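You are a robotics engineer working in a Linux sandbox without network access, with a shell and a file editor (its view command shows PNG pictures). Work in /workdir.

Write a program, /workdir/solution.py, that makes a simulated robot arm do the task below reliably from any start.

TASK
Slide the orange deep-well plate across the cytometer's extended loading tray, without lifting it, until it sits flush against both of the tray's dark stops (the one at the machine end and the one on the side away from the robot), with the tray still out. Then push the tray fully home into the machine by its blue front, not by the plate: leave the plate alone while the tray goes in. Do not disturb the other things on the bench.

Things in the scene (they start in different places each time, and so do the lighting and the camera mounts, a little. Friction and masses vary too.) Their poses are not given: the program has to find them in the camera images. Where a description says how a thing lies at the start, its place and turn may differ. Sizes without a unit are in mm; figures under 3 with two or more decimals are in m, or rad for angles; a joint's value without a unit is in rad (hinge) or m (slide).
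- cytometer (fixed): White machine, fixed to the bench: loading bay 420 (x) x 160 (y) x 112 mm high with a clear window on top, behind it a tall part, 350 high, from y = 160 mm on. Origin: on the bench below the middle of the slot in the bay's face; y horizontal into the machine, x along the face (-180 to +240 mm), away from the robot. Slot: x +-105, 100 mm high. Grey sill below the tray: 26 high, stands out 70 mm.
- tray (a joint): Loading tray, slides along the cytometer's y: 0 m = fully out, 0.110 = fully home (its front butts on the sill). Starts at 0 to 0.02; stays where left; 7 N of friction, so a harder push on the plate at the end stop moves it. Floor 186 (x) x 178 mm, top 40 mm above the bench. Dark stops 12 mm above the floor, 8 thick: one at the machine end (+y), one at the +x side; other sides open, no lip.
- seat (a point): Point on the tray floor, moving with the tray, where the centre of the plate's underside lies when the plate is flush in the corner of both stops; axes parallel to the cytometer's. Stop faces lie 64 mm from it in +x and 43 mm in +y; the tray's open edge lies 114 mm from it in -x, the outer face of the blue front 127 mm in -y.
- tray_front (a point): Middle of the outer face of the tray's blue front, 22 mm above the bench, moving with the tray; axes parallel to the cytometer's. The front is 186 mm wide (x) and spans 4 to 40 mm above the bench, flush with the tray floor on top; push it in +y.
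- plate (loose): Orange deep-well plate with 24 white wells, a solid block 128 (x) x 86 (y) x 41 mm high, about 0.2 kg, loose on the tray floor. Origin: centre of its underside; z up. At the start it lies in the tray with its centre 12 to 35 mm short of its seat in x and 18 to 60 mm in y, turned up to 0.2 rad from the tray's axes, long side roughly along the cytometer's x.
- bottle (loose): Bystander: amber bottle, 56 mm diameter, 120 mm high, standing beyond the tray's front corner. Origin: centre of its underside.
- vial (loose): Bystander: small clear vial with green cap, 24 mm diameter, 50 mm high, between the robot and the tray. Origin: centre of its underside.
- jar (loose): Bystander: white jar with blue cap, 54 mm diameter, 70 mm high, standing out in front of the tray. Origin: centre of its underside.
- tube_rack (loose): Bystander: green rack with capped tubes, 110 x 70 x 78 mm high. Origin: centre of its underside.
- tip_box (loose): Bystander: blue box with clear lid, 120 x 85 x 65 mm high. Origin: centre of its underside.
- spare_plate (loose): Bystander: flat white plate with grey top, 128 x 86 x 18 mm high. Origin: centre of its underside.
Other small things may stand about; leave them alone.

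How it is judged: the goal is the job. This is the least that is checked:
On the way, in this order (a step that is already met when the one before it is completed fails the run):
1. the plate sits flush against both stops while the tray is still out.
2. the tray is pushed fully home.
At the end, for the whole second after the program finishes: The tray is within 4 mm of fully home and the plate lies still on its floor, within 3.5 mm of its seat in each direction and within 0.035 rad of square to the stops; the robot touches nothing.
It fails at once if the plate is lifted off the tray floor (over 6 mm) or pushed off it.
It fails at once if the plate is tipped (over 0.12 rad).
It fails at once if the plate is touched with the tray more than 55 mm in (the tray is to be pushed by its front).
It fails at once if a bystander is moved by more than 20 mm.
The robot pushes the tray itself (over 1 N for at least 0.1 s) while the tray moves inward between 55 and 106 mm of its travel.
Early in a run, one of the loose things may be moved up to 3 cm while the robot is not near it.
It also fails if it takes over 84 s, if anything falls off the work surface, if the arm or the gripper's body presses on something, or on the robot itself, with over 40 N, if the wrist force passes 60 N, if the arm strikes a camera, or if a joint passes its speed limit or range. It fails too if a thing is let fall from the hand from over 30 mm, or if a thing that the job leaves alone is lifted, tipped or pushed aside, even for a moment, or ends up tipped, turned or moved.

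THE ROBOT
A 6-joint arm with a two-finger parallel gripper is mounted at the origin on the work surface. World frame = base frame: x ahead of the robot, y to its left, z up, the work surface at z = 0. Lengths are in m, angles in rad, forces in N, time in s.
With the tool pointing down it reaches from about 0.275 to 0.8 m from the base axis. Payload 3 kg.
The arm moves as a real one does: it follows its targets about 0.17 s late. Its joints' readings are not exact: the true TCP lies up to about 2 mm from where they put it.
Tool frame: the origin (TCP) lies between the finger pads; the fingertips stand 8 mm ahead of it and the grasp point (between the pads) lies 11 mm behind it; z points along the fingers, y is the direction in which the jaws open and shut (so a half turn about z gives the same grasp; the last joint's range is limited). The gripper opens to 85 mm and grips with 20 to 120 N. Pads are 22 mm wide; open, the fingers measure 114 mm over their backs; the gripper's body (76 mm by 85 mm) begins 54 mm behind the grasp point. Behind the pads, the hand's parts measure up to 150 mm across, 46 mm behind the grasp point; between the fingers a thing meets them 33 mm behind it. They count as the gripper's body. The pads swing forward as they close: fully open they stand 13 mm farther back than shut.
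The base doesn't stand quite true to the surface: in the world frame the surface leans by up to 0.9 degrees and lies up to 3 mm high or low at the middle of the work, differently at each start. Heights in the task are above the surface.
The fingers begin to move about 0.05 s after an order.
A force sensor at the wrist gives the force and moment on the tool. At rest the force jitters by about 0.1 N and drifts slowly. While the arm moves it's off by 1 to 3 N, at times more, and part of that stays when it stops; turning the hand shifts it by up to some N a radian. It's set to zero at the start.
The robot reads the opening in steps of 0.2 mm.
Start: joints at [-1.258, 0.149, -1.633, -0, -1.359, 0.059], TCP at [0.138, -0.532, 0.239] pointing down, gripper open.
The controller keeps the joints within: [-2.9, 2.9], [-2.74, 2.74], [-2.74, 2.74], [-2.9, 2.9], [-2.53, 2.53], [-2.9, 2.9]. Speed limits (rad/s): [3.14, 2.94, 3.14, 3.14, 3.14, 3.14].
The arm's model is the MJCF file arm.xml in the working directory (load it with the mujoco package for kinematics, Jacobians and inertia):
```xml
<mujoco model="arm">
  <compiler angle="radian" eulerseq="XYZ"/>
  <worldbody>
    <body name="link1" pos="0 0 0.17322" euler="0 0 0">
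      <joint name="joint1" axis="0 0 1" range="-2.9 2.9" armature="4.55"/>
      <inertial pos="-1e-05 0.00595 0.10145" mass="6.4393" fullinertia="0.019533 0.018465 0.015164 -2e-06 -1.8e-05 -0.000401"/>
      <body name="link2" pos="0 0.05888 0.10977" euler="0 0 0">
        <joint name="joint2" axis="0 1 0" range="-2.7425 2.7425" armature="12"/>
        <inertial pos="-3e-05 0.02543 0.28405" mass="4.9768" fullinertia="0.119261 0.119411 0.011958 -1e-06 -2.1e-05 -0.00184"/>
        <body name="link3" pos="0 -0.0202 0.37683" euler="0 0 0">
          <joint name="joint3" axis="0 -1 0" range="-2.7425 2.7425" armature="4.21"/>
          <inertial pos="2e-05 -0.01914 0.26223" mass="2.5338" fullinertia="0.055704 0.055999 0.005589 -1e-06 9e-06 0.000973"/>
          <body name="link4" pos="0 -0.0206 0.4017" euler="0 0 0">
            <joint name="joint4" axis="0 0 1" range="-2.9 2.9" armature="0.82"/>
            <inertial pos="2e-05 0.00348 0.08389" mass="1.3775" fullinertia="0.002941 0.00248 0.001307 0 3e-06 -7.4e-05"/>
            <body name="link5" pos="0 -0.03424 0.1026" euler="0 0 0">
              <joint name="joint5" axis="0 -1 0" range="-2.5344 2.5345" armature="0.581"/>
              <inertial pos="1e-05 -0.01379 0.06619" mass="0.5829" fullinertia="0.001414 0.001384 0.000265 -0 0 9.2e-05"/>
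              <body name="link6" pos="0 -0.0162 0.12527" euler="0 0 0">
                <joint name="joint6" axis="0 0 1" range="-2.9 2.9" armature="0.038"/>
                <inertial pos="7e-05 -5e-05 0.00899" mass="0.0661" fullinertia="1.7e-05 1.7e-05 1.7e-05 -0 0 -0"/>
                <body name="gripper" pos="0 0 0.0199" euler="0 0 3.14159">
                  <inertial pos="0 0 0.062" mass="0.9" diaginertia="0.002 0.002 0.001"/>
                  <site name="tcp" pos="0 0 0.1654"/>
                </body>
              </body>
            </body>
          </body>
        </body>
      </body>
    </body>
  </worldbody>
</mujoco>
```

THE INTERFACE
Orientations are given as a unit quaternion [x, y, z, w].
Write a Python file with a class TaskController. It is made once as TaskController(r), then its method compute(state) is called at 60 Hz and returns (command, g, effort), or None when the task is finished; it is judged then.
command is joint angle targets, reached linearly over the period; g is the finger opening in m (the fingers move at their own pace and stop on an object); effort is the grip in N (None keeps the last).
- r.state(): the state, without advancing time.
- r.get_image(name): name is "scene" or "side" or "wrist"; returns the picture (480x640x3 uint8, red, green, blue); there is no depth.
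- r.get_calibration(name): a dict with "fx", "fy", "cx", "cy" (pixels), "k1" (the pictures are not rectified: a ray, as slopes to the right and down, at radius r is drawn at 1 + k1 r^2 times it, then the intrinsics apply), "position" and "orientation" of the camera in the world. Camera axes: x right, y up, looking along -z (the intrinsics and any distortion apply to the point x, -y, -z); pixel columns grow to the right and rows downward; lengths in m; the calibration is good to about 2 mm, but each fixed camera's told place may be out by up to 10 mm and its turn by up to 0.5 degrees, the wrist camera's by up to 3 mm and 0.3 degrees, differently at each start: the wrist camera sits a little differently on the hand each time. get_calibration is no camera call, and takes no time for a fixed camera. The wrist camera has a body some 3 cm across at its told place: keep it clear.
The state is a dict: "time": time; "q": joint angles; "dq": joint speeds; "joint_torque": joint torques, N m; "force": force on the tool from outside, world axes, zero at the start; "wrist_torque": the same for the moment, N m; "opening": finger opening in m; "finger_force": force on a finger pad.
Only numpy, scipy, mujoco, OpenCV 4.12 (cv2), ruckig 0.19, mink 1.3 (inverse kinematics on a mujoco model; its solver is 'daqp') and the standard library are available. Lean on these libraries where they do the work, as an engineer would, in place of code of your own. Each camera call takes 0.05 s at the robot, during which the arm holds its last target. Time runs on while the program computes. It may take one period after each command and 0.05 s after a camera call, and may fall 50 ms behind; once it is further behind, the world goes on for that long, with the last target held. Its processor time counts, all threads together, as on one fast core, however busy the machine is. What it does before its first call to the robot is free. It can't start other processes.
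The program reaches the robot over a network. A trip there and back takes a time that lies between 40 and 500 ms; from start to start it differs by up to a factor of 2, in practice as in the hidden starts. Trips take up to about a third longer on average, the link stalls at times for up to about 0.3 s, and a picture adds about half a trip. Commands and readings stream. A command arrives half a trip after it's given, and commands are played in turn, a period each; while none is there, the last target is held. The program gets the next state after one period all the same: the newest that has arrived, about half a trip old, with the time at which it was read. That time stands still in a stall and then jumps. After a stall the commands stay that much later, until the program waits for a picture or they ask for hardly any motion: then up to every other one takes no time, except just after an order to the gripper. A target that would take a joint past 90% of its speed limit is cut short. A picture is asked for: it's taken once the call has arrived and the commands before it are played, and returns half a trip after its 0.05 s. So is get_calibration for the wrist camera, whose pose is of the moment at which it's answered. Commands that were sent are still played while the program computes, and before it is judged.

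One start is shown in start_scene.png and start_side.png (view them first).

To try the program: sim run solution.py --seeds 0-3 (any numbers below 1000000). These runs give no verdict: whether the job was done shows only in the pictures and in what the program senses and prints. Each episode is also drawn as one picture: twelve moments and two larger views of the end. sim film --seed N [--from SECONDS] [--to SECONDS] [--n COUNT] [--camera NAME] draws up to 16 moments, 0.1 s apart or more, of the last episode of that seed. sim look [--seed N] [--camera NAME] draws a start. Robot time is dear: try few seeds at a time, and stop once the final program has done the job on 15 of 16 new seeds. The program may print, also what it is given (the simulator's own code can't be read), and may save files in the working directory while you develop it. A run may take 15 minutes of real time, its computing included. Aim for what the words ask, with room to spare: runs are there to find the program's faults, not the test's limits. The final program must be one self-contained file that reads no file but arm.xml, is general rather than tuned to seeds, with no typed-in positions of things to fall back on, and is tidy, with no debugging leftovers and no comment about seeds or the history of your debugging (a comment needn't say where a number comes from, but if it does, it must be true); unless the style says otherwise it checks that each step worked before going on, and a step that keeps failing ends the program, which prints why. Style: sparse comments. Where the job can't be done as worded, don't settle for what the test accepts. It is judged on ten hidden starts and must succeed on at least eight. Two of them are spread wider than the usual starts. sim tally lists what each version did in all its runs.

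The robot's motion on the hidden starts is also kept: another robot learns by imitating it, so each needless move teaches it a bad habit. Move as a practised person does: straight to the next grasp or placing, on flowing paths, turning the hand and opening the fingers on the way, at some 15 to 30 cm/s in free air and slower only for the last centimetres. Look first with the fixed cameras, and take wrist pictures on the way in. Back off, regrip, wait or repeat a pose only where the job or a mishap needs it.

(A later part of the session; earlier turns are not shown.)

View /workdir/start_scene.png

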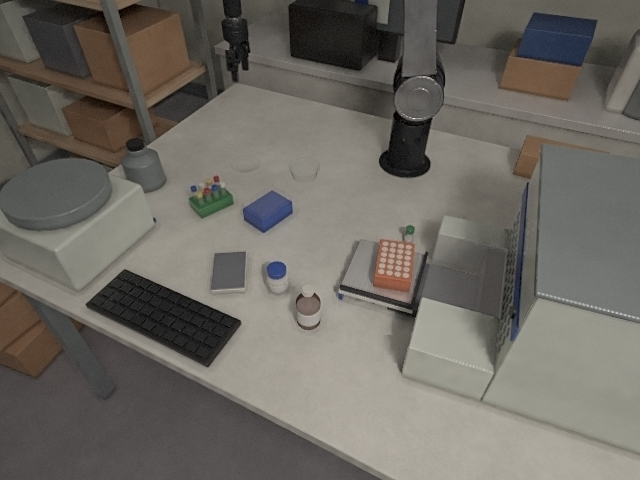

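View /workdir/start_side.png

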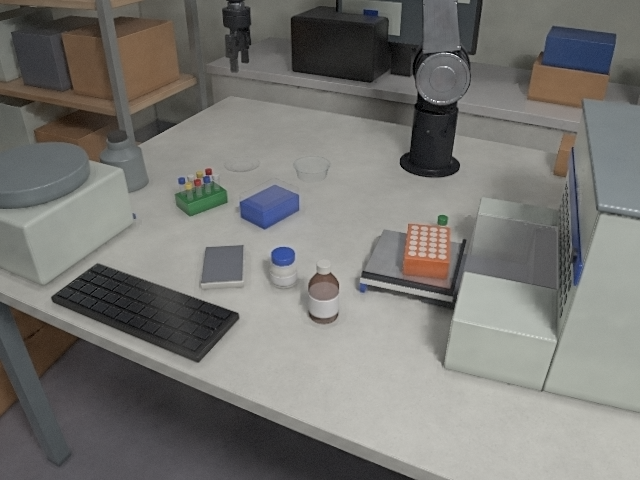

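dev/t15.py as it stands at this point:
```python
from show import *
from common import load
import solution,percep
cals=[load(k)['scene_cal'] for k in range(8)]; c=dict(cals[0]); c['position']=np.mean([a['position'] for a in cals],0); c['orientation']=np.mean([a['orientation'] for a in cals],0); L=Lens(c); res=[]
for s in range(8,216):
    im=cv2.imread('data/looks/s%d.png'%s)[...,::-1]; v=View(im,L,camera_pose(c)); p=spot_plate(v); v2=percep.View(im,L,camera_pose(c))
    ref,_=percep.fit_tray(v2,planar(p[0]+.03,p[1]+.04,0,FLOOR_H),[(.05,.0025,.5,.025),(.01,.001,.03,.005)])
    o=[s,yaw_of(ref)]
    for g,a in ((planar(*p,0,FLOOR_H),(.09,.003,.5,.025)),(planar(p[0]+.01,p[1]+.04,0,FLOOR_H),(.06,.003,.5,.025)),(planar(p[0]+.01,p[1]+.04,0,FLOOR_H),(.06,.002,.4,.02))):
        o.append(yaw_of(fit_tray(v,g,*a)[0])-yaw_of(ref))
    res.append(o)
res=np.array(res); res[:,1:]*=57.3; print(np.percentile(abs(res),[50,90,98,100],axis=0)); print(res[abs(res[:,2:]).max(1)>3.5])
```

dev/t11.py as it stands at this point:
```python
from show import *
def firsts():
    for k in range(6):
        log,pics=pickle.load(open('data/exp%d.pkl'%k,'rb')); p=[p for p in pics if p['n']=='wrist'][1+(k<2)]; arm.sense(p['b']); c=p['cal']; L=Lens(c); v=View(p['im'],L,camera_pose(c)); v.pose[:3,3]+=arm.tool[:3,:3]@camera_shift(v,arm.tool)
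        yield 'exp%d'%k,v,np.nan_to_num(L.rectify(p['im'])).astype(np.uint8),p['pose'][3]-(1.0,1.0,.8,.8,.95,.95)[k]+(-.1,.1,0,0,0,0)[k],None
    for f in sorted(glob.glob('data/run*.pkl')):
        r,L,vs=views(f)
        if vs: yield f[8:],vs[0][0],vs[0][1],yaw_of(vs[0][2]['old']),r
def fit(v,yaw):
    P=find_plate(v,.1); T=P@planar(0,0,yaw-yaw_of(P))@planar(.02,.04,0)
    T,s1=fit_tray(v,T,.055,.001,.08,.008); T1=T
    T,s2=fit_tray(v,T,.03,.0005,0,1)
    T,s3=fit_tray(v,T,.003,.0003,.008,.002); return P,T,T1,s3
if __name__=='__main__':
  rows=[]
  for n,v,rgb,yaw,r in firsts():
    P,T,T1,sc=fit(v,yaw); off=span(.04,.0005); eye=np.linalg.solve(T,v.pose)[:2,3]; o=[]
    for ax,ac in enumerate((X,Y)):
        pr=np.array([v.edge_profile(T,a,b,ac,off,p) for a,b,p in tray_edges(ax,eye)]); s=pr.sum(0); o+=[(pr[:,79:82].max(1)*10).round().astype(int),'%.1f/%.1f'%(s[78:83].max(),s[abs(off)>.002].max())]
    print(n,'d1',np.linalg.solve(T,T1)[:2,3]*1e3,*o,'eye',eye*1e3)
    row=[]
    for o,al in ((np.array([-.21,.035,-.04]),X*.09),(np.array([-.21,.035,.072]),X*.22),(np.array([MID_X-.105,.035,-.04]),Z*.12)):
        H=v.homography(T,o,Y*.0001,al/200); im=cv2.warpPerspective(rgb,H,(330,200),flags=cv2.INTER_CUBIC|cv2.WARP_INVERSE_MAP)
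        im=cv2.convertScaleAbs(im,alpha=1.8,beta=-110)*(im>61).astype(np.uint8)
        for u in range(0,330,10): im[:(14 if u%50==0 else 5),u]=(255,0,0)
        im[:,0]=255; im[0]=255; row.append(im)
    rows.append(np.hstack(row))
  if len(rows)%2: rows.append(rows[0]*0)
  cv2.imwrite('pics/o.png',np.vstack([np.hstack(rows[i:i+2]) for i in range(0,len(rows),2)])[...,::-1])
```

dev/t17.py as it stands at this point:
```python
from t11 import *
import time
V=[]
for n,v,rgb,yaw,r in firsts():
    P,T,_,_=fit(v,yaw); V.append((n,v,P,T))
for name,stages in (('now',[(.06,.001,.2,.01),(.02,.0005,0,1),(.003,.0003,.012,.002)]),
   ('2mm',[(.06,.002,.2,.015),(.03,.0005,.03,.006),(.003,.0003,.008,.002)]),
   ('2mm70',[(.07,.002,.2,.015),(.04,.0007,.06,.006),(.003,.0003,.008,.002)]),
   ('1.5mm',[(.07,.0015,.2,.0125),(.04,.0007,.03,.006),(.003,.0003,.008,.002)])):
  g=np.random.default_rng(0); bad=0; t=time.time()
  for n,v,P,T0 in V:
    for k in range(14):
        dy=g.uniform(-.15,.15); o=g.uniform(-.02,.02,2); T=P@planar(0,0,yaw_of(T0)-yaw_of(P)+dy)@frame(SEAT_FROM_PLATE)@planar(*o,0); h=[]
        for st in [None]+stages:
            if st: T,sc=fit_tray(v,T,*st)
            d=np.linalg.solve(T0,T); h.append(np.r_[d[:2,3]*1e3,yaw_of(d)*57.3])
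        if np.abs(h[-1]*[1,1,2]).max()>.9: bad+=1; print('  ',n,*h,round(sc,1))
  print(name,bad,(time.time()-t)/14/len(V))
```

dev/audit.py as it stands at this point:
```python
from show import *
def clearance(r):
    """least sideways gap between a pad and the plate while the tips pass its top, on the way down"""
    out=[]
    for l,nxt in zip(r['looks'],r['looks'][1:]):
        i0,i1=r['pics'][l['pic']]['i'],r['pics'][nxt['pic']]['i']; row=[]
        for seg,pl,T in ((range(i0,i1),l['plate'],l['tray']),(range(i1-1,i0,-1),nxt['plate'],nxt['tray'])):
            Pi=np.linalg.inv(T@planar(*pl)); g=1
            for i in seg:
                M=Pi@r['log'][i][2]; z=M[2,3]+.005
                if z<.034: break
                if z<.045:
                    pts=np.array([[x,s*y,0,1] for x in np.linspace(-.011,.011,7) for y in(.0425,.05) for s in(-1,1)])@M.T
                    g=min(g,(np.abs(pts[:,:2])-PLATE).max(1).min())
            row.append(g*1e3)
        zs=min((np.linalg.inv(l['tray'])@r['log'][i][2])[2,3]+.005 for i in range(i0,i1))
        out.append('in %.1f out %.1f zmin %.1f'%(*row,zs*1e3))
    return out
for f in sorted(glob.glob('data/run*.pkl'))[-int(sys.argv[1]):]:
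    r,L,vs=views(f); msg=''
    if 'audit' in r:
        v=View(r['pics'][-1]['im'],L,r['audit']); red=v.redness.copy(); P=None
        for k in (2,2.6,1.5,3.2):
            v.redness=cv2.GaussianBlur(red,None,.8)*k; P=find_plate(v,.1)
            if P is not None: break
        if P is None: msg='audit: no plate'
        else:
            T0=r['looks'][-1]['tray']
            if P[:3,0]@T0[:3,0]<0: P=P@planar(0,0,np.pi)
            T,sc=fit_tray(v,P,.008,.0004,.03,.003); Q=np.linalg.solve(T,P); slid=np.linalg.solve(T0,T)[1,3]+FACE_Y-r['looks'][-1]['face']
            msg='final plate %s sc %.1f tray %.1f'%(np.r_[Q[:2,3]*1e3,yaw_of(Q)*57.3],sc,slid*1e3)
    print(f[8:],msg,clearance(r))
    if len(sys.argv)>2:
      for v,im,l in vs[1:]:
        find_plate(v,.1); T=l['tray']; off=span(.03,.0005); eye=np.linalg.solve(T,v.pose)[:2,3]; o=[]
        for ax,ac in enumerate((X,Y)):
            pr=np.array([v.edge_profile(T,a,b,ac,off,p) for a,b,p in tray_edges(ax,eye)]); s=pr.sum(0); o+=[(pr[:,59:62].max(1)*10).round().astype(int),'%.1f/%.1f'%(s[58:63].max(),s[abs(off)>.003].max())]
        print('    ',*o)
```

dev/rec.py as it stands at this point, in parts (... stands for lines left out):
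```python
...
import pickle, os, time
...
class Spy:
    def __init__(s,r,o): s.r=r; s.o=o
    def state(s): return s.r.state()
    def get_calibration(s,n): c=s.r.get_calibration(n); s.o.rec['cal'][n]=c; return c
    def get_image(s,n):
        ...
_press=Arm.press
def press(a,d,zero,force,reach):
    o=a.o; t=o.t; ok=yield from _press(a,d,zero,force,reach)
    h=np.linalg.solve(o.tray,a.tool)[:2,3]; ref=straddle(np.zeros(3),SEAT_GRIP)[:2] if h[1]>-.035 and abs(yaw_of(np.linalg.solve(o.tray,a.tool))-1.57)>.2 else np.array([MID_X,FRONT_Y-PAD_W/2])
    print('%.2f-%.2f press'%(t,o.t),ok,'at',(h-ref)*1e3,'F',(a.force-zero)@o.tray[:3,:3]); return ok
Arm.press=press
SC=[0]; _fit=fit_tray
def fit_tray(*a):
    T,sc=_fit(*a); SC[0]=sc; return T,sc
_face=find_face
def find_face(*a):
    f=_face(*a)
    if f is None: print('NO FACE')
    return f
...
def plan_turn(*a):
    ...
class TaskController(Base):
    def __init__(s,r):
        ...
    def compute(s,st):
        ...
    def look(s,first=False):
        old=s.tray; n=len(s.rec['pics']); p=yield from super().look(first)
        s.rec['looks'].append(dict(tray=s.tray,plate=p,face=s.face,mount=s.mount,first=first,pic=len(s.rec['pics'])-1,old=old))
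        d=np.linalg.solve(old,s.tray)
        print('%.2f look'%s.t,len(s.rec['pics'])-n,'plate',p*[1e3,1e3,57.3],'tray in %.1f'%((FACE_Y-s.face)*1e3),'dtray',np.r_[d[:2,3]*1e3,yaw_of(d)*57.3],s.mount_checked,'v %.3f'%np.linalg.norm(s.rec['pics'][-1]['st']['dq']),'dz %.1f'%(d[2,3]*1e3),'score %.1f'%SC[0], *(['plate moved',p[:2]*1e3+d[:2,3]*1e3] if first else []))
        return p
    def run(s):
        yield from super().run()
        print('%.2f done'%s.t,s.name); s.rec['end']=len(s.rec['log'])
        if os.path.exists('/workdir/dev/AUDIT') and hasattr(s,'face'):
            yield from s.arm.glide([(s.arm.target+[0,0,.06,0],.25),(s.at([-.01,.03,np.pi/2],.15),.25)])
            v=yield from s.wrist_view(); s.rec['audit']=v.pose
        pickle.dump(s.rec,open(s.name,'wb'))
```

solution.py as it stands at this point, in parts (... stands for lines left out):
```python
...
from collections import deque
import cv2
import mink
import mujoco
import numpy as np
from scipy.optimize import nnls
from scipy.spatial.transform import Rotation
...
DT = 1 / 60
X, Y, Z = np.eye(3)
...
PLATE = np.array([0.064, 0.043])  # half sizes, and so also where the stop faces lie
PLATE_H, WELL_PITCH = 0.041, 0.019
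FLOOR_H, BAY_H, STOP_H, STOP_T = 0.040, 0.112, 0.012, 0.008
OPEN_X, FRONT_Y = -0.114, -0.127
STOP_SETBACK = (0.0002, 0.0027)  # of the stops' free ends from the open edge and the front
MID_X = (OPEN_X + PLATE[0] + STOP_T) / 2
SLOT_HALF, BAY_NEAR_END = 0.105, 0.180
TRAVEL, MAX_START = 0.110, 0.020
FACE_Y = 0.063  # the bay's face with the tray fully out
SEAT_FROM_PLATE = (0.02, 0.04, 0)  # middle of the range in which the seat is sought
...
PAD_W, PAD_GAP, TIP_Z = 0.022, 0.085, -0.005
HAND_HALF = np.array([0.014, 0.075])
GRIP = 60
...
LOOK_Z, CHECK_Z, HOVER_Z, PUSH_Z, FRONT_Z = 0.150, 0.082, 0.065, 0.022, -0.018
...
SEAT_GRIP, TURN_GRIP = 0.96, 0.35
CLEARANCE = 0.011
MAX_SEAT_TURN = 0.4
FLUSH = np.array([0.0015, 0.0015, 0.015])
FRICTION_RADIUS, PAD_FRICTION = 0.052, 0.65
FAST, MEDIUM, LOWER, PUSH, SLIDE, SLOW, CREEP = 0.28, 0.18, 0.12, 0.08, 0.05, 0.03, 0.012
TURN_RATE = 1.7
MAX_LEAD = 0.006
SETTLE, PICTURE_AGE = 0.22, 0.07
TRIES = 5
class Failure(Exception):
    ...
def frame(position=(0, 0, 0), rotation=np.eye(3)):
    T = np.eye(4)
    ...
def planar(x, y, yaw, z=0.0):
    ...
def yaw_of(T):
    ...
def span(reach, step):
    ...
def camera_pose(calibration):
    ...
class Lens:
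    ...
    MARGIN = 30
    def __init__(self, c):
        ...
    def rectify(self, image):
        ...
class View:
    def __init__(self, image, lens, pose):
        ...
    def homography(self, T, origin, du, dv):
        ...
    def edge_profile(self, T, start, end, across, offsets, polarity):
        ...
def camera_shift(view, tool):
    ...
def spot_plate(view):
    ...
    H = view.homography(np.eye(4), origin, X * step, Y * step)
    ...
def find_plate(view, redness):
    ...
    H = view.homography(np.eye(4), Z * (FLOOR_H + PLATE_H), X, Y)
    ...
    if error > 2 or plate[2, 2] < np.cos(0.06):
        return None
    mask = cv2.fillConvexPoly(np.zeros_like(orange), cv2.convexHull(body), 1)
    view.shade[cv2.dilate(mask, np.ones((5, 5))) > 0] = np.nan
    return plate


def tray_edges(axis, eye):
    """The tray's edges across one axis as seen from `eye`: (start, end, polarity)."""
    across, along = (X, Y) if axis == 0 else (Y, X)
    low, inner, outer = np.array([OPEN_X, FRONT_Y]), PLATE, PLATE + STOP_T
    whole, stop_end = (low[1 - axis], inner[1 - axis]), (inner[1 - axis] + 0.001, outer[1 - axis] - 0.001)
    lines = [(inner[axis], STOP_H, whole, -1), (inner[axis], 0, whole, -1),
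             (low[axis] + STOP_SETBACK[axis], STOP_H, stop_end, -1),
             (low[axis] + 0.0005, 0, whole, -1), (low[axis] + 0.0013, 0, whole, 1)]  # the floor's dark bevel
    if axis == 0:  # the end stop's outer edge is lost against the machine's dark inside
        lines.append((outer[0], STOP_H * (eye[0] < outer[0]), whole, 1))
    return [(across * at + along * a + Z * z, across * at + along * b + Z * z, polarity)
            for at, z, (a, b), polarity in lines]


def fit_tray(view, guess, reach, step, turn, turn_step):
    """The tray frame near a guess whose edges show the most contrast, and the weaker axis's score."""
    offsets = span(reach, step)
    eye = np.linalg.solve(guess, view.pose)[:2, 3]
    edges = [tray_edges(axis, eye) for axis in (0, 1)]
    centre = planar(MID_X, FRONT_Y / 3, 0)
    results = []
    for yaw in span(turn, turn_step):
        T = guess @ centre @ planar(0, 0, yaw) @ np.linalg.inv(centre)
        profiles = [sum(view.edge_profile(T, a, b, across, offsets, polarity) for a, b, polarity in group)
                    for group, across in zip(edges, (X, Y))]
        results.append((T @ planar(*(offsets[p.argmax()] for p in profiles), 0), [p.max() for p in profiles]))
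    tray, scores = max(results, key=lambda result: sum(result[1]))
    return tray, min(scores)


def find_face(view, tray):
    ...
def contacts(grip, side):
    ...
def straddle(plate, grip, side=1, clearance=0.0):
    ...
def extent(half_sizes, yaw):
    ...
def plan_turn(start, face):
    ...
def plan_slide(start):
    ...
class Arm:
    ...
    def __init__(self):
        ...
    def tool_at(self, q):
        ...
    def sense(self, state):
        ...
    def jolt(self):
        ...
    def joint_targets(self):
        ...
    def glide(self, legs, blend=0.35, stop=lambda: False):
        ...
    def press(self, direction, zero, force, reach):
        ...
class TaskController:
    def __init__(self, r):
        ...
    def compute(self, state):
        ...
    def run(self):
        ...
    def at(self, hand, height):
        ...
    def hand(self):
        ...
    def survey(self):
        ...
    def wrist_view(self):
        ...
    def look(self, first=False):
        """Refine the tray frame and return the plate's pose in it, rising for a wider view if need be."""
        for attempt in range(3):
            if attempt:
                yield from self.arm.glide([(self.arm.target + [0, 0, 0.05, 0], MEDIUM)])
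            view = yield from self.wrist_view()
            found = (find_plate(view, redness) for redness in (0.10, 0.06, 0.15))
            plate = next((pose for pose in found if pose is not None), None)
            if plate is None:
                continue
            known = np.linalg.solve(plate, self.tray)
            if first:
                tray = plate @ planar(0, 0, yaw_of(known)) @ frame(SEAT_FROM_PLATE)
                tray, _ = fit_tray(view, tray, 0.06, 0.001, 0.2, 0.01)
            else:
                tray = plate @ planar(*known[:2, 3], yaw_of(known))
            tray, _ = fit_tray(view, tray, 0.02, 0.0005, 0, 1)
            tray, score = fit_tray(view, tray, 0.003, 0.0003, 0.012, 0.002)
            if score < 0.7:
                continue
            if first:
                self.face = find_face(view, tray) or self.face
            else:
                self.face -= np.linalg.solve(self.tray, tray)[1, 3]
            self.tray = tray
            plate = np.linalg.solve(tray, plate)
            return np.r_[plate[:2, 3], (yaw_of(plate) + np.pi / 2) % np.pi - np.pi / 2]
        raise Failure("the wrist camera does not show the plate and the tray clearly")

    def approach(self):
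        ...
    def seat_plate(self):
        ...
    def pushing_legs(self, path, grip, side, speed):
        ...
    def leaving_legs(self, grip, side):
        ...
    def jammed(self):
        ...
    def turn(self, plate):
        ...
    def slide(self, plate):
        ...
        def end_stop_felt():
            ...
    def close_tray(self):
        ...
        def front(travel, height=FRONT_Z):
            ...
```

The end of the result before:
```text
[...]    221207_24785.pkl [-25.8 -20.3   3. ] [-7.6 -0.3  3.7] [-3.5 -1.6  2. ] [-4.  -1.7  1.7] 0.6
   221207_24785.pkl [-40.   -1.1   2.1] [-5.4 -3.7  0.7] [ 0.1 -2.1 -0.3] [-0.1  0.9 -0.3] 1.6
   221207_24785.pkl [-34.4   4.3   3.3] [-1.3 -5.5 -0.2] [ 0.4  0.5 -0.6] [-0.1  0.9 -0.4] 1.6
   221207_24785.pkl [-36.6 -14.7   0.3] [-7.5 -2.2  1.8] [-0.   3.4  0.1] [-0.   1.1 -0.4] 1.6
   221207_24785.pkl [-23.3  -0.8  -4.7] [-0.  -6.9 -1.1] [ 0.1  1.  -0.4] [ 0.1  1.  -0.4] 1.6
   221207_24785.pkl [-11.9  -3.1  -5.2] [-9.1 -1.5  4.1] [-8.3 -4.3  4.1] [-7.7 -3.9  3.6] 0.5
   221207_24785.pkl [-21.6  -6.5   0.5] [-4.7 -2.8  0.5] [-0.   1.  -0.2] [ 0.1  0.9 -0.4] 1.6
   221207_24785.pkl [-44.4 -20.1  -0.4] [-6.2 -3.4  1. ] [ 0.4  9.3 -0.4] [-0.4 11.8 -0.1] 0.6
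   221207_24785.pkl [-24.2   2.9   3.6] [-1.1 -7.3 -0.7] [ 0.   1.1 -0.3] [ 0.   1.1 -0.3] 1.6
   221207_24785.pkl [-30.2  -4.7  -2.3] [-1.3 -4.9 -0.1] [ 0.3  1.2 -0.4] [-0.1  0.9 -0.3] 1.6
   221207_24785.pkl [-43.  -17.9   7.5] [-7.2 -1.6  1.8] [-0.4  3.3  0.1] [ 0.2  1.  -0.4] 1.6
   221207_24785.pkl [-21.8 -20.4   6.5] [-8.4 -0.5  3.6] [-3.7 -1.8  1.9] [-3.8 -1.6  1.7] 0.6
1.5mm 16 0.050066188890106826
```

```bash
cd /workdir; python - <<'E'
s=open('solution.py').read()
def rep(a,b):
    global s
    assert a in s,a
    s=s.replace(a,b)
rep("def tray_edges(axis, eye):","def tray_edges(axis, eye, ends):")
rep("""             (low[axis] + STOP_SETBACK[axis], STOP_H, stop_end, -1),
""","")
rep("""    if axis == 0:  # the end""","""    if ends:
        lines.append((low[axis] + STOP_SETBACK[axis], STOP_H, stop_end, -1))
    if axis == 0:  # the end""")
rep('''def fit_tray(view, guess, reach, step, turn, turn_step):
    """The tray frame near a guess whose edges show the most contrast, and the weaker axis's score."""''','''def fit_tray(view, guess, reach, step, turn, turn_step, ends=False):
    """The tray frame near a guess whose edges show the most contrast, and the weaker axis's score.

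    The stops' short end edges only help once the guess is close.
    """''')
rep("tray_edges(axis, eye) for","tray_edges(axis, eye, ends) for")
open('solution.py','w').write(s)
E
sed -i 's/\[:2,3\])\]/[:2,3],True)]/' dev/show.py; sed -i 's/tray_edges(ax,eye)/tray_edges(ax,eye,True)/; s/fit_tray(v,P,.008,.0004,.03,.003)/fit_tray(v,P,.008,.0004,.03,.003,True)/' dev/audit.py
python - <<'E'
s=open('/workdir/dev/t11.py').read()
s=s.replace("fit_tray(v,T,.055,.001,.08,.008)","fit_tray(v,T,.06,.0006,.08,.006)").replace("fit_tray(v,T,.03,.0005,0,1)","fit_tray(v,T,.03,.0005,0,1,True)").replace(".003,.0003,.008,.002)",".003,.0003,.012,.002,True)")
open('/workdir/dev/t11.py','w').write(s)
s=open('/workdir/dev/t17.py').read()
a=s.index("for name,stages"); b=s.index("  g=np.random")
s=s[:a]+"""for name,stages in (('1mm',[(.065,.001,.2,.01),(.02,.0005,0,1,True),(.003,.0003,.012,.002,True)]),
 ('.6',[(.065,.0006,.2,.01),(.02,.0005,0,1,True),(.003,.0003,.012,.002,True)]),
 ('1mm+',[(.065,.001,.2,.01),(.02,.0005,.012,.004,True),(.003,.0003,.006,.002,True)]),
 ('.75+',[(.065,.00075,.2,.01),(.02,.0005,.012,.004,True),(.003,.0003,.006,.002,True)])):
"""+s[b:].replace(">.9",">1.3")
open('/workdir/dev/t17.py','w').write(s)
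E
python dev/t17.py; python dev/t15.py
```

```text
1mm 0 0.050983049431625675
.6 0 0.06725021162811591
1mm+ 0 0.05311401887815826
.75+ 0 0.06128691167247539
[[111.5   3.4   0.6   0.6   0.3]
 [194.3   7.2   1.4   1.1   0.9]
 [210.9   8.9   2.3   2.    1.4]
 [215.   10.    3.2   2.9   1.7]]
[]
```

```bash
cd /workdir; python - <<'E'
s=open('solution.py').read()
def rep(a,b):
    global s
    assert a in s,a
    s=s.replace(a,b)
rep("fit_tray(view, tray, 0.06, 0.001, 0.2, 0.01)","fit_tray(view, tray, 0.065, 0.001, 0.2, 0.01)")
rep("fit_tray(view, tray, 0.02, 0.0005, 0, 1)","fit_tray(view, tray, 0.02, 0.0005, 0.012, 0.004, ends=True)")
rep("fit_tray(view, tray, 0.003, 0.0003, 0.012, 0.002)","fit_tray(view, tray, 0.003, 0.0003, 0.006, 0.002, ends=True)")
open('solution.py','w').write(s)
E
cat solution.py; awk 'length>120' solution.py
```

```text
"""Seat the deep-well plate in the corner of the cytometer's tray, then push the tray home.

The plate is wider than the jaws, so the open fingers straddle one of its corners and push on
two faces at once. A plate that lies crosswise is first turned the same way, as with a spanner.
"""
from collections import deque

import cv2
import mink
import mujoco
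import numpy as np
from scipy.optimize import nnls
from scipy.spatial.transform import Rotation

cv2.setNumThreads(1)

DT = 1 / 60
X, Y, Z = np.eye(3)

# Tray frame: origin at the seat, on the tray floor, axes as the cytometer's.
PLATE = np.array([0.064, 0.043])  # half sizes, and so also where the stop faces lie
PLATE_H, WELL_PITCH = 0.041, 0.019
FLOOR_H, BAY_H, STOP_H, STOP_T = 0.040, 0.112, 0.012, 0.008
OPEN_X, FRONT_Y = -0.114, -0.127
STOP_SETBACK = (0.0002, 0.0027)  # of the stops' free ends from the open edge and the front
MID_X = (OPEN_X + PLATE[0] + STOP_T) / 2
SLOT_HALF, BAY_NEAR_END = 0.105, 0.180
TRAVEL, MAX_START = 0.110, 0.020
FACE_Y = 0.063  # the bay's face with the tray fully out
SEAT_FROM_PLATE = (0.02, 0.04, 0)  # middle of the range in which the seat is sought

# The open hand.
PAD_W, PAD_GAP, TIP_Z = 0.022, 0.085, -0.005
HAND_HALF = np.array([0.014, 0.075])
GRIP = 60

# Fingertip heights above the tray floor.
LOOK_Z, CHECK_Z, HOVER_Z, PUSH_Z, FRONT_Z = 0.150, 0.082, 0.065, 0.022, -0.018

# The hand's yaw against the plate's long side sets where the two fingers touch it.
SEAT_GRIP, TURN_GRIP = 0.96, 0.35
CLEARANCE = 0.011
MAX_SEAT_TURN = 0.4
FLUSH = np.array([0.0015, 0.0015, 0.015])
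FRICTION_RADIUS, PAD_FRICTION = 0.052, 0.65

FAST, MEDIUM, LOWER, PUSH, SLIDE, SLOW, CREEP = 0.28, 0.18, 0.12, 0.08, 0.05, 0.03, 0.012
TURN_RATE = 1.7
MAX_LEAD = 0.006
SETTLE, PICTURE_AGE = 0.22, 0.07
TRIES = 5


class Failure(Exception):
    pass


def frame(position=(0, 0, 0), rotation=np.eye(3)):
    T = np.eye(4)
    T[:3, :3], T[:3, 3] = rotation, position
    return T


def planar(x, y, yaw, z=0.0):
    c, s = np.cos(yaw), np.sin(yaw)
    return frame((x, y, z), [[c, -s, 0], [s, c, 0], [0, 0, 1]])


def yaw_of(T):
    return np.arctan2(T[1, 0], T[0, 0])


def span(reach, step):
    return np.arange(-reach, reach + step / 2, step)


# ---------------------------------------------------------------- vision

def camera_pose(calibration):
    """Pose with x right, y down and z ahead."""
    rotation = Rotation.from_quat(calibration["orientation"]).as_matrix()
    return frame(calibration["position"], rotation * [1, -1, -1])


class Lens:
    """Turns a camera's pictures into pinhole pictures, NaN where there is no data."""
    MARGIN = 30

    def __init__(self, c):
        K = np.array([[c["fx"], 0, c["cx"]], [0, c["fy"], c["cy"]], [0, 0, 1]])
        self.K = K + self.MARGIN * np.outer(X + Y, Z)
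        size = (640 + 2 * self.MARGIN, 480 + 2 * self.MARGIN)
        self.maps = cv2.initUndistortRectifyMap(K, np.array([c["k1"], 0, 0, 0]), None, self.K, size, cv2.CV_32FC1)

    def rectify(self, image):
        return cv2.remap(image.astype(np.float32), *self.maps, cv2.INTER_LINEAR, borderValue=(np.nan,) * 3)


class View:
    def __init__(self, image, lens, pose):
        rgb = lens.rectify(image)
        self.K, self.pose = lens.K, pose
        self.redness = np.nan_to_num((rgb[..., 0] - rgb[..., 1]) / (rgb[..., 0] + rgb[..., 1] + 20))
        self.shade = np.log(cv2.cvtColor(rgb, cv2.COLOR_RGB2GRAY) + 20)

    def homography(self, T, origin, du, dv):
        """Maps (u, v) to the pixel of the point origin + u du + v dv of frame T."""
        M = np.linalg.solve(self.pose, T)
        return self.K @ (M[:3, :3] @ np.column_stack([du, dv, origin]) + np.outer(M[:3, 3], Z))

    def edge_profile(self, T, start, end, across, offsets, polarity):
        """Contrast along the line start-end of frame T, shifted by each of the offsets.

        polarity: +1 if it gets brighter towards `across`, -1 if darker, 0 if either.
        """
        step, count = offsets[1] - offsets[0], 64
        H = self.homography(T, start + across * (offsets[0] - step), across * step, (end - start) / (count - 1))
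        strip = cv2.warpPerspective(self.shade, H, (len(offsets) + 2, count), borderValue=np.nan,
                                    flags=cv2.INTER_LINEAR | cv2.WARP_INVERSE_MAP)
        rise = strip[:, 2:] - strip[:, :-2]
        rise[np.isnan(rise)] = 0
        contrast = np.tanh(rise / 0.2).mean(axis=0)
        return np.maximum(polarity * contrast, 0) if polarity else np.abs(contrast)


def camera_shift(view, tool):
    """How far the wrist camera sits from its told place, in the tool frame, from the open pads' outlines."""
    eye = np.linalg.solve(tool, view.pose)[:3, 3]
    offsets = span(0.008, 0.0002)
    normals, distances = [], []
    for side in (-1, 1):
        corner = np.array([-PAD_W / 2, side * PAD_GAP / 2, TIP_Z])
        for along, across in ((X * PAD_W, -side * Y), (-Z * PAD_W, -X)):
            profile = view.edge_profile(tool, corner + 0.25 * along, corner + 0.75 * along, across, offsets, 1)
            seen = offsets[np.convolve(profile, np.ones(5), "same").argmax()] * across
            normal = np.cross(corner + seen - eye, along)
            normals.append(normal / np.linalg.norm(normal))
            distances.append(-normals[-1] @ seen)
    shift, residual, *_ = np.linalg.lstsq(np.array(normals), np.array(distances))
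    return shift if np.sqrt(residual[0]) < 0.0004 and np.linalg.norm(shift) < 0.006 else None


def spot_plate(view):
    """Rough place of the plate: the most orange patch ahead of the robot and within its reach."""
    step, size = 0.004, (170, 300)
    origin = np.array([0.25, -0.6, FLOOR_H])
    H = view.homography(np.eye(4), origin, X * step, Y * step)
    redness = cv2.warpPerspective(view.redness, H, size, flags=cv2.INTER_LINEAR | cv2.WARP_INVERSE_MAP)
    _, best, _, cell = cv2.minMaxLoc(cv2.GaussianBlur(np.clip(redness - 0.04, 0, 0.12), None, 0.04 / step))
    return origin[:2] + step * np.array(cell) if best > 0.025 else None


def find_plate(view, redness):
    """Pose of the plate's underside from its grid of wells; the plate is then masked out of the view."""
    orange = (view.redness > redness).astype(np.uint8)
    contours, tree = cv2.findContours(orange, cv2.RETR_CCOMP, cv2.CHAIN_APPROX_NONE)
    H = view.homography(np.eye(4), Z * (FLOOR_H + PLATE_H), X, Y)
    wells = []
    for contour, (*_, parent) in zip(contours, tree[0] if contours else []):
        if parent >= 0 and len(contour) > 30:
            outline = cv2.perspectiveTransform(contour.astype(np.float32), np.linalg.inv(H))
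            centre, axes, _ = cv2.fitEllipse(outline * 1000)
            if 13 < min(axes) and max(axes) < min(19, 1.12 * min(axes)):
                wells.append(complex(*centre) / 1000)
                body = contours[parent]
    if len(wells) < 12:
        return None
    wells = np.array(wells)
    links = (wells[:, None] - wells).ravel()
    links = links[np.abs(np.abs(links) / WELL_PITCH - 1) < 0.2]
    cell = np.abs(links).mean() * np.exp(0.25j * np.angle(np.sum(links ** 4)))
    grid = np.round((wells - wells[0]) / cell)
    if np.ptp(grid.imag) > np.ptp(grid.real):
        grid = grid * 1j
    if (np.ptp(grid.real), np.ptp(grid.imag)) != (5, 3):
        return None
    model = WELL_PITCH * np.column_stack([grid.real - grid.real.min() - 2.5, grid.imag - grid.imag.min() - 1.5,
                                          np.zeros(len(grid))])
    pixels = cv2.perspectiveTransform(np.column_stack([wells.real, wells.imag])[None], H)[0]
    _, rvec, tvec = cv2.solvePnP(model, pixels, view.K, None)
    error = np.abs(cv2.projectPoints(model, rvec, tvec, view.K, None)[0][:, 0] - pixels).max()
    plate = view.pose @ frame(tvec[:, 0], cv2.Rodrigues(rvec)[0]) @ frame(-Z * PLATE_H)
    if error > 2 or plate[2, 2] < np.cos(0.06):
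        return None
    mask = cv2.fillConvexPoly(np.zeros_like(orange), cv2.convexHull(body), 1)
    view.shade[cv2.dilate(mask, np.ones((5, 5))) > 0] = np.nan
    return plate


def tray_edges(axis, eye, ends):
    """The tray's edges across one axis as seen from `eye`: (start, end, polarity)."""
    across, along = (X, Y) if axis == 0 else (Y, X)
    low, inner, outer = np.array([OPEN_X, FRONT_Y]), PLATE, PLATE + STOP_T
    whole, stop_end = (low[1 - axis], inner[1 - axis]), (inner[1 - axis] + 0.001, outer[1 - axis] - 0.001)
    lines = [(inner[axis], STOP_H, whole, -1), (inner[axis], 0, whole, -1),
             (low[axis] + 0.0005, 0, whole, -1), (low[axis] + 0.0013, 0, whole, 1)]  # the floor's dark bevel
    if ends:
        lines.append((low[axis] + STOP_SETBACK[axis], STOP_H, stop_end, -1))
    if axis == 0:  # the end stop's outer edge is lost against the machine's dark inside
        lines.append((outer[0], STOP_H * (eye[0] < outer[0]), whole, 1))
    return [(across * at + along * a + Z * z, across * at + along * b + Z * z, polarity)
            for at, z, (a, b), polarity in lines]


def fit_tray(view, guess, reach, step, turn, turn_step, ends=False):
    """The tray frame near a guess whose edges show the most contrast, and the weaker axis's score.

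    The stops' short end edges only help once the guess is close.
    """
    offsets = span(reach, step)
    eye = np.linalg.solve(guess, view.pose)[:2, 3]
    edges = [tray_edges(axis, eye, ends) for axis in (0, 1)]
    centre = planar(MID_X, FRONT_Y / 3, 0)
    results = []
    for yaw in span(turn, turn_step):
        T = guess @ centre @ planar(0, 0, yaw) @ np.linalg.inv(centre)
        profiles = [sum(view.edge_profile(T, a, b, across, offsets, polarity) for a, b, polarity in group)
                    for group, across in zip(edges, (X, Y))]
        results.append((T @ planar(*(offsets[p.argmax()] for p in profiles), 0), [p.max() for p in profiles]))
    tray, scores = max(results, key=lambda result: sum(result[1]))
    return tray, min(scores)


def find_face(view, tray):
    """The y of the bay's face in the tray frame, or None unless its foot and its window's edge agree."""
    offsets = FACE_Y - 0.018 + span(0.022, 0.0005)
    agreement = 1.0
    for near, far, height in ((-BAY_NEAR_END, -SLOT_HALF, 0), (-SLOT_HALF, 0, BAY_H)):
        middle = np.array([MID_X, 0, height - FLOOR_H])
        profile = view.edge_profile(tray, middle + X * near, middle + X * far, Y, offsets, 1)
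        agreement *= np.sqrt(np.convolve(profile, np.ones(3) / 3, "same"))
    face = offsets[agreement.argmax()]
    rival = agreement[np.abs(offsets - face) > 0.004].max()
    return face if agreement.max() > max(0.12, 2 * rival) else None


# ---------------------------------------------------------------- pushing
# Plate and hand poses here are (x, y, yaw) in the tray frame. side = 1 straddles the plate's
# (-x, -y) corner and side = -1 its (+x, -y) corner.

def contacts(grip, side):
    """Where the fingers touch the plate's long and short face, in the plate's frame."""
    return (PAD_GAP * np.diag([np.sin(grip), np.cos(grip)]) - PLATE) * [side, 1]


def straddle(plate, grip, side=1, clearance=0.0):
    heading = np.array([side * np.cos(grip), np.sin(grip)])
    centre = contacts(grip, side).mean(axis=0) - heading * PAD_W / 2 - clearance * np.array([side, 1])
    return np.r_[(planar(*plate) @ [*centre, 0, 1])[:2], plate[2] + np.arctan2(heading[1], heading[0])]


def extent(half_sizes, yaw):
    return np.abs(planar(0, 0, yaw)[:2, :2]) @ half_sizes


def plan_turn(start, face):
    """Plate poses for a turn to nearly square that both fingers can drive without slipping.

    Each step is a non-negative mix of pushes along the edges of the fingers' friction cones,
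    chosen to keep the plate on the floor and off the stops, and the hand off the bay.
    """
    side, steps = np.sign(start[2]), 14
    cone = np.arctan(PAD_FRICTION)
    angles = np.array([np.pi / 2 - cone, np.pi / 2 + cone, -cone, cone])
    pushes = np.array([side * np.cos(angles), np.sin(angles)])
    points = np.repeat(contacts(TURN_GRIP, side), 2, axis=0).T
    spins = (points[0] * pushes[1] - points[1] * pushes[0]) / FRICTION_RADIUS ** 2
    yaws = np.linspace(start[2], 0.1 * side, steps + 1)
    moves = np.hstack([planar(0, 0, yaw)[:2, :2] @ pushes for yaw in (yaws[1:] + yaws[:-1]) / 2])
    shift_x, shift_y = np.kron(np.tri(steps), np.ones(4)) * moves[:, None]
    room = []
    for yaw in yaws[1:]:
        size, hand = extent(PLATE, yaw), straddle([0, 0, yaw], TURN_GRIP, side)
        high = PLATE - size - 0.004
        high[1] = min(high[1], face - 0.008 - hand[1] - extent(HAND_HALF, hand[2])[1])
        room.append([*(high - start[:2]), start[0] - size[0] - OPEN_X + 0.010])
    weight = 5
    system = np.block([[weight * np.vstack([shift_x, shift_y, -shift_x]), np.eye(3 * steps)],
                       [np.kron(np.eye(steps), spins), np.zeros((steps, 3 * steps))],
                       [np.eye(4 * steps), np.zeros((4 * steps, 3 * steps))]])
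    mix, cost = nnls(system, np.r_[weight * np.transpose(room).ravel(), np.diff(yaws), np.zeros(4 * steps)])
    mix = mix[:4 * steps]
    path = np.column_stack([start[0] + shift_x @ mix, start[1] + shift_y @ mix, yaws[1:]])
    return cost, side, np.vstack([start, path])


def plan_slide(start):
    """Plate poses that end square and just short of both stops, nearer the end stop."""
    gap = np.array([0.003, 0.0015])
    path = np.linspace(start, [*-gap, 0], 9)
    path[:, 2] = start[2] * np.clip(np.linspace(1, -0.25, 9), 0, 1)
    for pose in path[1:]:
        pose[:2] = np.minimum(pose[:2], PLATE - extent(PLATE, pose[2]) - gap)
    return path


# ---------------------------------------------------------------- the arm

class Arm:
    """Moves the downward-pointing hand. Poses are (x, y, z, yaw); motions are generators."""

    def __init__(self):
        model = mujoco.MjModel.from_xml_path("arm.xml")
        self.commanded, self.measured = mink.Configuration(model), mink.Configuration(model)
        self.task = mink.FrameTask("tcp", "site", position_cost=1, orientation_cost=1)
        self.forces = deque(maxlen=20)
        self.target = None

    def tool_at(self, q):
        self.measured.update(q)
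        return self.measured.get_transform_frame_to_world("tcp", "site").as_matrix()

    def sense(self, state):
        self.tool = self.tool_at(state["q"])
        self.forces.append(state["force"])
        self.force = np.mean(list(self.forces)[-3:], axis=0)
        if self.target is None:
            self.commanded.update(state["q"])
            self.target = np.r_[self.tool[:3, 3], yaw_of(self.tool)]

    def jolt(self):
        """Recent change in the sideways force, which the sensor's slow errors hardly affect."""
        return np.linalg.norm((self.force - self.forces[0])[:2])

    def joint_targets(self):
        x, y, z, yaw = self.target
        self.task.set_target(mink.SE3.from_matrix(planar(x, y, yaw, z) @ np.diag([1, -1, -1, 1])))
        for _ in range(2):
            self.commanded.integrate_inplace(mink.solve_ik(self.commanded, [self.task], 1, "daqp", 1e-6), 1)
        return self.commanded.q.copy()

    def glide(self, legs, blend=0.35, stop=lambda: False):
        """Follow (pose, speed) legs as one motion with rounded corners, until the end or `stop`."""
        poses, times = [self.target], [0.0]
        for pose, speed in legs:
            change = pose - poses[-1]
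            times.append(times[-1] + max(np.linalg.norm(change[:3]) / speed, abs(change[3]) / TURN_RATE))
            poses.append(pose)
        window = np.hanning(round(blend / DT) + 2)[1:-1]
        clock = np.arange(2 - len(window), np.ceil(times[-1] / DT) + len(window)) * DT
        path = [np.convolve(np.interp(clock, times, axis), window / window.sum(), "valid")
                for axis in np.transpose(poses)]
        for self.target in np.transpose(path):
            yield
            if stop():
                return

    def press(self, direction, zero, force, reach):
        """Creep along `direction` until `force` resists; returns whether that was within `reach`.

        The target leads the last reading by at most MAX_LEAD, which bounds the force however
        late the readings are.
        """
        limit = self.target[:3] @ direction + reach
        for _ in range(round((1 + 2 * reach / CREEP) / DT)):
            if (zero - self.force) @ direction > force:
                return True
            room = min(self.tool[:3, 3] @ direction + MAX_LEAD, limit) - self.target[:3] @ direction
            self.target = self.target + np.r_[direction, 0] * np.clip(room, 0, CREEP * DT)
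            yield
        return False


# ---------------------------------------------------------------- the job

class TaskController:
    def __init__(self, r):
        self.r = r
        self.arm = Arm()
        self.lens = self.mount = None
        self.mount_checked = False
        self.tray = None
        self.face = FACE_Y - MAX_START  # the nearest it can be, until it has been seen
        self.job = self.run()

    def compute(self, state):
        self.arm.sense(state)
        try:
            next(self.job)
        except StopIteration:
            return None
        return self.arm.joint_targets(), PAD_GAP, GRIP

    def run(self):
        try:
            yield from self.approach()
            yield from self.seat_plate()
            yield from self.close_tray()
        except Failure as failure:
            print("Stopped:", failure)

    def at(self, hand, height):
        """Arm pose for a hand pose in the tray frame with the fingertips at `height`."""
        return np.r_[(self.tray @ [hand[0], hand[1], height + TIP_Z, 1])[:3], hand[2] + yaw_of(self.tray)]

    def hand(self):
        """The last reading of the hand's pose, in the tray frame."""
        T = np.linalg.solve(self.tray, self.arm.tool)
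        return np.r_[T[:2, 3], yaw_of(T)]

    def survey(self):
        """From a fixed camera, a frame with the tray's heading at the plate's rough place."""
        for name in ("scene", "side"):
            calibration = self.r.get_calibration(name)
            view = View(self.r.get_image(name), Lens(calibration), camera_pose(calibration))
            spot = spot_plate(view)
            if spot is not None:
                tray, _ = fit_tray(view, planar(*spot, 0, FLOOR_H) @ frame(SEAT_FROM_PLATE), 0.06, 0.002, 0.4, 0.02)
                return planar(*spot, yaw_of(tray), FLOOR_H)
        raise Failure("neither fixed camera shows the plate")

    def wrist_view(self):
        for _ in range(round(SETTLE / DT)):
            yield
        for _ in range(4):
            image, state = self.r.get_image("wrist"), self.r.state()
            if np.linalg.norm(state["dq"]) < 0.05:
                break
        tool = self.arm.tool_at(state["q"] - PICTURE_AGE * state["dq"])
        view = View(image, self.lens, tool @ self.mount)
        if not self.mount_checked and (shift := camera_shift(view, tool)) is not None:
            self.mount, self.mount_checked = frame(shift) @ self.mount, True
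            view.pose = tool @ self.mount
        return view

    def look(self, first=False):
        """Refine the tray frame and return the plate's pose in it, rising for a wider view if need be."""
        for attempt in range(3):
            if attempt:
                yield from self.arm.glide([(self.arm.target + [0, 0, 0.05, 0], MEDIUM)])
            view = yield from self.wrist_view()
            found = (find_plate(view, redness) for redness in (0.10, 0.06, 0.15))
            plate = next((pose for pose in found if pose is not None), None)
            if plate is None:
                continue
            known = np.linalg.solve(plate, self.tray)
            if first:
                tray = plate @ planar(0, 0, yaw_of(known)) @ frame(SEAT_FROM_PLATE)
                tray, _ = fit_tray(view, tray, 0.065, 0.001, 0.2, 0.01)
            else:
                tray = plate @ planar(*known[:2, 3], yaw_of(known))
            tray, _ = fit_tray(view, tray, 0.02, 0.0005, 0.012, 0.004, ends=True)
            tray, score = fit_tray(view, tray, 0.003, 0.0003, 0.006, 0.002, ends=True)
            if score < 0.7:
                continue
            if first:
                self.face = find_face(view, tray) or self.face
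            else:
                self.face -= np.linalg.solve(self.tray, tray)[1, 3]
            self.tray = tray
            plate = np.linalg.solve(tray, plate)
            return np.r_[plate[:2, 3], (yaw_of(plate) + np.pi / 2) % np.pi - np.pi / 2]
        raise Failure("the wrist camera does not show the plate and the tray clearly")

    def approach(self):
        calibration = self.r.get_calibration("wrist")
        self.lens, self.mount = Lens(calibration), np.linalg.solve(self.arm.tool, camera_pose(calibration))
        self.tray = self.survey()
        yield from self.arm.glide([(self.at(straddle(np.zeros(3), SEAT_GRIP), LOOK_Z), FAST)], blend=0.5)

    def seat_plate(self):
        plate = yield from self.look(first=True)
        for _ in range(TRIES):
            yield from self.turn(plate) if abs(plate[2]) > MAX_SEAT_TURN else self.slide(plate)
            plate = yield from self.look()
            if np.all(np.abs(plate) < FLUSH):
                return
            if FACE_Y - self.face > 2 * MAX_START:
                raise Failure("the tray has slid too far in to go on pushing the plate")
        raise Failure("the plate does not sit flush against both stops")

    def pushing_legs(self, path, grip, side, speed):
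        """Legs that lower the fingers beside the plate's corner, close in and take it along `path`."""
        beside = straddle(path[0], grip, side, CLEARANCE)
        legs = [(self.at(beside, CHECK_Z - 0.005), MEDIUM), (self.at(beside, PUSH_Z), LOWER)]
        return legs + [(self.at(straddle(pose, grip, side), PUSH_Z), speed if i else SLIDE)
                       for i, pose in enumerate(path)]

    def leaving_legs(self, grip, side):
        """Legs that draw both fingers off the plate from where they are, and lift them."""
        hand = self.hand()
        plate_yaw = hand[2] - straddle(np.zeros(3), grip, side)[2]
        hand[:2] -= planar(0, 0, plate_yaw)[:2, :2] @ [0.004 * side, 0.010]
        return [(self.at(hand, PUSH_Z), SLIDE), (self.at(hand, CHECK_Z), MEDIUM)]

    def jammed(self):
        """Whether the fingers, down beside the plate, have just met more than its sliding friction."""
        height = np.linalg.solve(self.tray, self.arm.tool)[2, 3] - TIP_Z
        return height < PUSH_Z + 0.01 and self.arm.jolt() > 5.5

    def turn(self, plate):
        """Swing the plate to nearly square, whichever way has more room."""
        arm = self.arm
        starts = [np.r_[plate[:2], yaw] for yaw in (plate[2] % np.pi, plate[2] % -np.pi) if abs(yaw) < 2]
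        _, side, path = min((plan_turn(start, self.face) for start in starts), key=lambda plan: plan[0])
        yield from arm.glide(self.pushing_legs(path, TURN_GRIP, side, PUSH), stop=self.jammed)
        yield from arm.glide(self.leaving_legs(TURN_GRIP, side)
                             + [(self.at(straddle(path[-1], SEAT_GRIP, 1, CLEARANCE), CHECK_Z), MEDIUM)])

    def slide(self, plate):
        """Push the plate until the end stop is felt, then along it until the side stop is."""
        arm = self.arm
        seated = straddle(np.zeros(3), SEAT_GRIP)
        legs = self.pushing_legs(plan_slide(plate), SEAT_GRIP, 1, SLIDE)
        legs.append((self.at(seated + [-0.001, 0.005, 0], PUSH_Z), CREEP / 2))
        zero = arm.force

        def end_stop_felt():
            nonlocal zero
            if self.hand()[1] < seated[1] - 0.004:
                zero = arm.force
            return (zero - arm.force) @ self.tray[:3, 1] > 3 or self.jammed()

        yield from arm.glide(legs, stop=end_stop_felt)
        yield from arm.press(self.tray[:3, 0], zero, 6, 0.012)
        yield from arm.glide(self.leaving_legs(SEAT_GRIP, 1), blend=0.25)

    def close_tray(self):
        arm, inward = self.arm, self.tray[:3, 1]
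        touch_y = FRONT_Y - PAD_W / 2
        remaining = TRAVEL - (FACE_Y - self.face)

        def front(travel, height=FRONT_Z):
            return self.at([MID_X, touch_y + travel, np.pi / 2], height)

        creep_from = front(remaining - 0.003)[:3]
        yield from arm.glide([(front(-0.012, HOVER_Z), FAST), (front(-0.012), MEDIUM), (front(0.003), SLOW),
                              (front(remaining - 0.005), PUSH), (front(remaining), CREEP)],
                             stop=lambda: arm.jolt() > 25 or np.linalg.norm(arm.target[:3] - creep_from) < 0.0005)
        zero, home = arm.force, False
        for force in (8, 14):
            felt = yield from arm.press(inward, zero, force, 0.03)
            travel = self.hand()[1] - touch_y
            if home := felt and travel > remaining - 0.005:
                break
        yield from arm.glide([(front(travel - 0.012), PUSH), (front(travel - 0.025, HOVER_Z), MEDIUM)])
        if not home:
            raise Failure("the tray did not come to rest fully home")
```

```bash
cd /workdir; python - <<'E'
s=open('solution.py').read()
def rep(a,b):
    global s
    assert a in s,a
    s=s.replace(a,b)
rep("polarity: +1 if it gets brighter towards `across`, -1 if darker, 0 if either.","polarity: +1 if it gets brighter towards `across`, -1 if darker.")
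rep("""        contrast = np.tanh(rise / 0.2).mean(axis=0)
        return np.maximum(polarity * contrast, 0) if polarity else np.abs(contrast)
""","""        return np.maximum(polarity * np.tanh(rise / 0.2).mean(axis=0), 0)
""")
rep("""        for self.target in np.transpose(path):
            yield
""","""        for pose in np.transpose(path):
            self.target = pose
            yield
""")
rep("if score < 0.7:","if score < (1.0 if first else 0.7):")
rep("""            yield from self.turn(plate) if abs(plate[2]) > MAX_SEAT_TURN else self.slide(plate)
""","""            push = self.turn if abs(plate[2]) > MAX_SEAT_TURN else self.slide
            yield from push(plate)
""")
rep("""        creep_from = front(remaining - 0.003)[:3]
        yield from arm.glide([(front(-0.012, HOVER_Z), FAST), (front(-0.012), MEDIUM), (front(0.003), SLOW),
                              (front(remaining - 0.005), PUSH), (front(remaining), CREEP)],
                             stop=lambda: arm.jolt() > 25 or np.linalg.norm(arm.target[:3] - creep_from) < 0.0005)
""","""        def nearly_home_or_blocked():
            return np.linalg.norm((arm.target - front(remaining))[:3]) < 0.0035 or arm.jolt() > 25

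        legs = [(front(-0.012, HOVER_Z), FAST), (front(-0.012), MEDIUM), (front(0.003), SLOW),
                (front(remaining - 0.005), PUSH), (front(remaining), CREEP)]
        yield from arm.glide(legs, stop=nearly_home_or_blocked)
""")
rep("FLUSH = np.array([0.0015, 0.0015, 0.015])\nFRICTION_RADIUS, PAD_FRICTION = 0.052, 0.65\n","FLUSH = np.array([0.0015, 0.0015, 0.015])\nFRICTION_RADIUS = 0.052  # the sliding plate's friction torque over its friction force\nPAD_FRICTION = 0.65  # on the safe side\n")
rep("SETTLE, PICTURE_AGE = 0.22, 0.07\n","SETTLE = 0.22\nPICTURE_AGE = 0.07  # against the state that arrives with it\n")
open('solution.py','w').write(s)
r=open('dev/rec.py').read()
r=r.replace("def fit_tray(*a):\n    T,sc=_fit(*a)","def fit_tray(*a,**k):\n    T,sc=_fit(*a,**k)")
r=r.replace("s.rec['audit']=v.pose","s.rec['audit']=v.pose; s.rec['last']=s.r.r.get_image('scene')")
r=r.replace(", *(['plate moved',p[:2]*1e3+d[:2,3]*1e3] if first else [])","")
open('dev/rec.py','w').write(r)
E
cp solution.py dev/final_candidate.py; mv data/run*.pkl data/old/; sim run dev/rec.py --seeds 1000-1005 | grep -v drawn; python dev/audit.py 6
```

```text
seed 1000: ran (16.61 s, 0.06 s of it while the program computed)
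  peaks (forces smoothed over 0.04 s; joint_speed as a share of its limit): {'wrist_N': 26.32, 'joint_speed': 0.57}
  printed:
    3.87 look 1 plate [-30.4 -44.1   1.2] tray in 9.5 dtray [16.  52.9  0.5] True v 0.017 dz -6.0 score 2.5
    7.16-7.66 press True at [-0.6  1.9] F [-6.4 -6.7  4.7]
    8.72 look 1 plate [ 0.1  0.1 -0. ] tray in 11.0 dtray [-1.   1.5  0. ] True v 0.011 dz -0.4 score 2.1
    11.72-12.70 press True at [-1.8 98.3] F [ 2.9 -8.1  2.2]
    13.72 done /workdir/data/run221693_38938.pkl
seed 1001: ran (17.82 s, 0.06 s of it while the program computed)
  peaks (forces smoothed over 0.04 s; joint_speed as a share of its limit): {'wrist_N': 29.55, 'joint_speed': 0.57}
  printed:
    3.68 look 1 plate [-24.5 -61.5   7.9] tray in 0.5 dtray [13.  55.2 -0.6] True v 0.027 dz 0.1 score 2.5
    7.73-8.43 press True at [-0.4  3. ] F [-6.9 -6.7  5. ]
    9.51 look 1 plate [-0.3 -0.4  0.5] tray in 2.4 dtray [-0.3  1.9 -0.2] True v 0.025 dz 2.6 score 2.3
    12.71-13.76 press True at [ -2.7 107.1] F [ 0.5 -8.4  1.3]
    14.78 done /workdir/data/run221693_36810.pkl
seed 1002: ran (16.88 s, 0.06 s of it while the program computed)
  peaks (forces smoothed over 0.04 s; joint_speed as a share of its limit): {'wrist_N': 27.6, 'joint_speed': 0.58}
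  printed:
    3.68 look 1 plate [-21.8 -42.    7.9] tray in 6.0 dtray [16.4 36.4 -0.7] True v 0.018 dz -1.8 score 2.3
    7.12-7.67 press True at [0.1 3.1] F [-6.1 -6.4  4.4]
    8.74 look 1 plate [0.3 0.7 0.1] tray in 7.2 dtray [-1.   1.2 -0. ] True v 0.010 dz 0.2 score 2.4
    11.82-12.93 press True at [ -3. 104.] F [ 2.  -8.5  1.6]
    13.96 done /workdir/data/run221693_65259.pkl
seed 1003: ran (16.59 s, 0.06 s of it while the program computed)
  peaks (forces smoothed over 0.04 s; joint_speed as a share of its limit): {'wrist_N': 25.11, 'joint_speed': 0.56}
  printed:
    4.11 look 1 plate [-20.3 -18.5   6.4] tray in 14.5 dtray [19.3 11.6 -0.1] True v 0.032 dz 2.1 score 2.1
    6.96-7.56 press True at [0.2 2.4] F [-6.  -6.6  4. ]
    8.62 look 1 plate [0.  0.2 0.1] tray in 16.5 dtray [-0.5  2.   0. ] True v 0.015 dz 0.2 score 2.1
    11.59-12.57 press True at [-1.5 93.2] F [ 1.6 -8.6  0.4]
    13.59 done /workdir/data/run221693_35496.pkl
seed 1004: ran (16.89 s, 0.06 s of it while the program computed)
  peaks (forces smoothed over 0.04 s; joint_speed as a share of its limit): {'wrist_N': 27.34, 'joint_speed': 0.52}
  printed:
    3.65 look 1 plate [-15.2 -49.3  -5.1] tray in 11.5 dtray [ 0.6 46.8 -0.6] True v 0.018 dz 0.4 score 2.1
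    6.91-7.51 press True at [0.1 2.1] F [-6.4 -6.7  4.6]
    8.57 look 1 plate [0.3 0.4 0.1] tray in 12.3 dtray [-1.   0.8  0. ] True v 0.007 dz 0.3 score 2.0
    11.65-12.82 press True at [-2.7 98.4] F [-0.7 -8.8  0.6]
    13.86 done /workdir/data/run221704_5489.pkl
seed 1005: ran (16.81 s, 0.05 s of it while the program computed)
  peaks (forces smoothed over 0.04 s; joint_speed as a share of its limit): {'wrist_N': 24.14, 'joint_speed': 0.56}
  printed:
    3.85 look 1 plate [-12.2 -52.5   5.1] tray in 15.5 dtray [-6.  64.4 -0.7] True v 0.021 dz 0.5 score 3.1
    7.36-7.81 press True at [-0.9  1.9] F [-6.1 -7.1  2.6]
    8.91 look 1 plate [-0.3  0.3 -0.1] tray in 16.5 dtray [-1.1  1.   0.1] True v 0.009 dz -0.0 score 2.5
    11.85-12.79 press True at [-2.6 92.8] F [ 0.1 -8.4  1.6]
    13.83 done /workdir/data/run221704_4322.pkl
6 run
221693_35496.pkl final plate [0. 0. 0.] sc 1.7 tray 109.7 ['in 10.1 out 3.1 zmin 19.1']
221693_36810.pkl final plate [ 0.  -0.2  0.5] sc 1.3 tray 108.3 ['in 9.4 out 3.4 zmin 19.2']
221693_38938.pkl final plate [ 0.   0.4 -0. ] sc 1.8 tray 109.4 ['in 10.2 out 3.9 zmin 19.3']
221693_65259.pkl final plate [0.4 0.4 0. ] sc 1.5 tray 109.8 ['in 9.7 out 2.7 zmin 19.1']
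221704_4322.pkl final plate [0.  0.4 0. ] sc 2.1 tray 109.6 ['in 10.5 out 3.2 zmin 19.0']
221704_5489.pkl final plate [0. 0. 0.] sc 1.4 tray 109.7 ['in 8.8 out 2.5 zmin 19.2']
```

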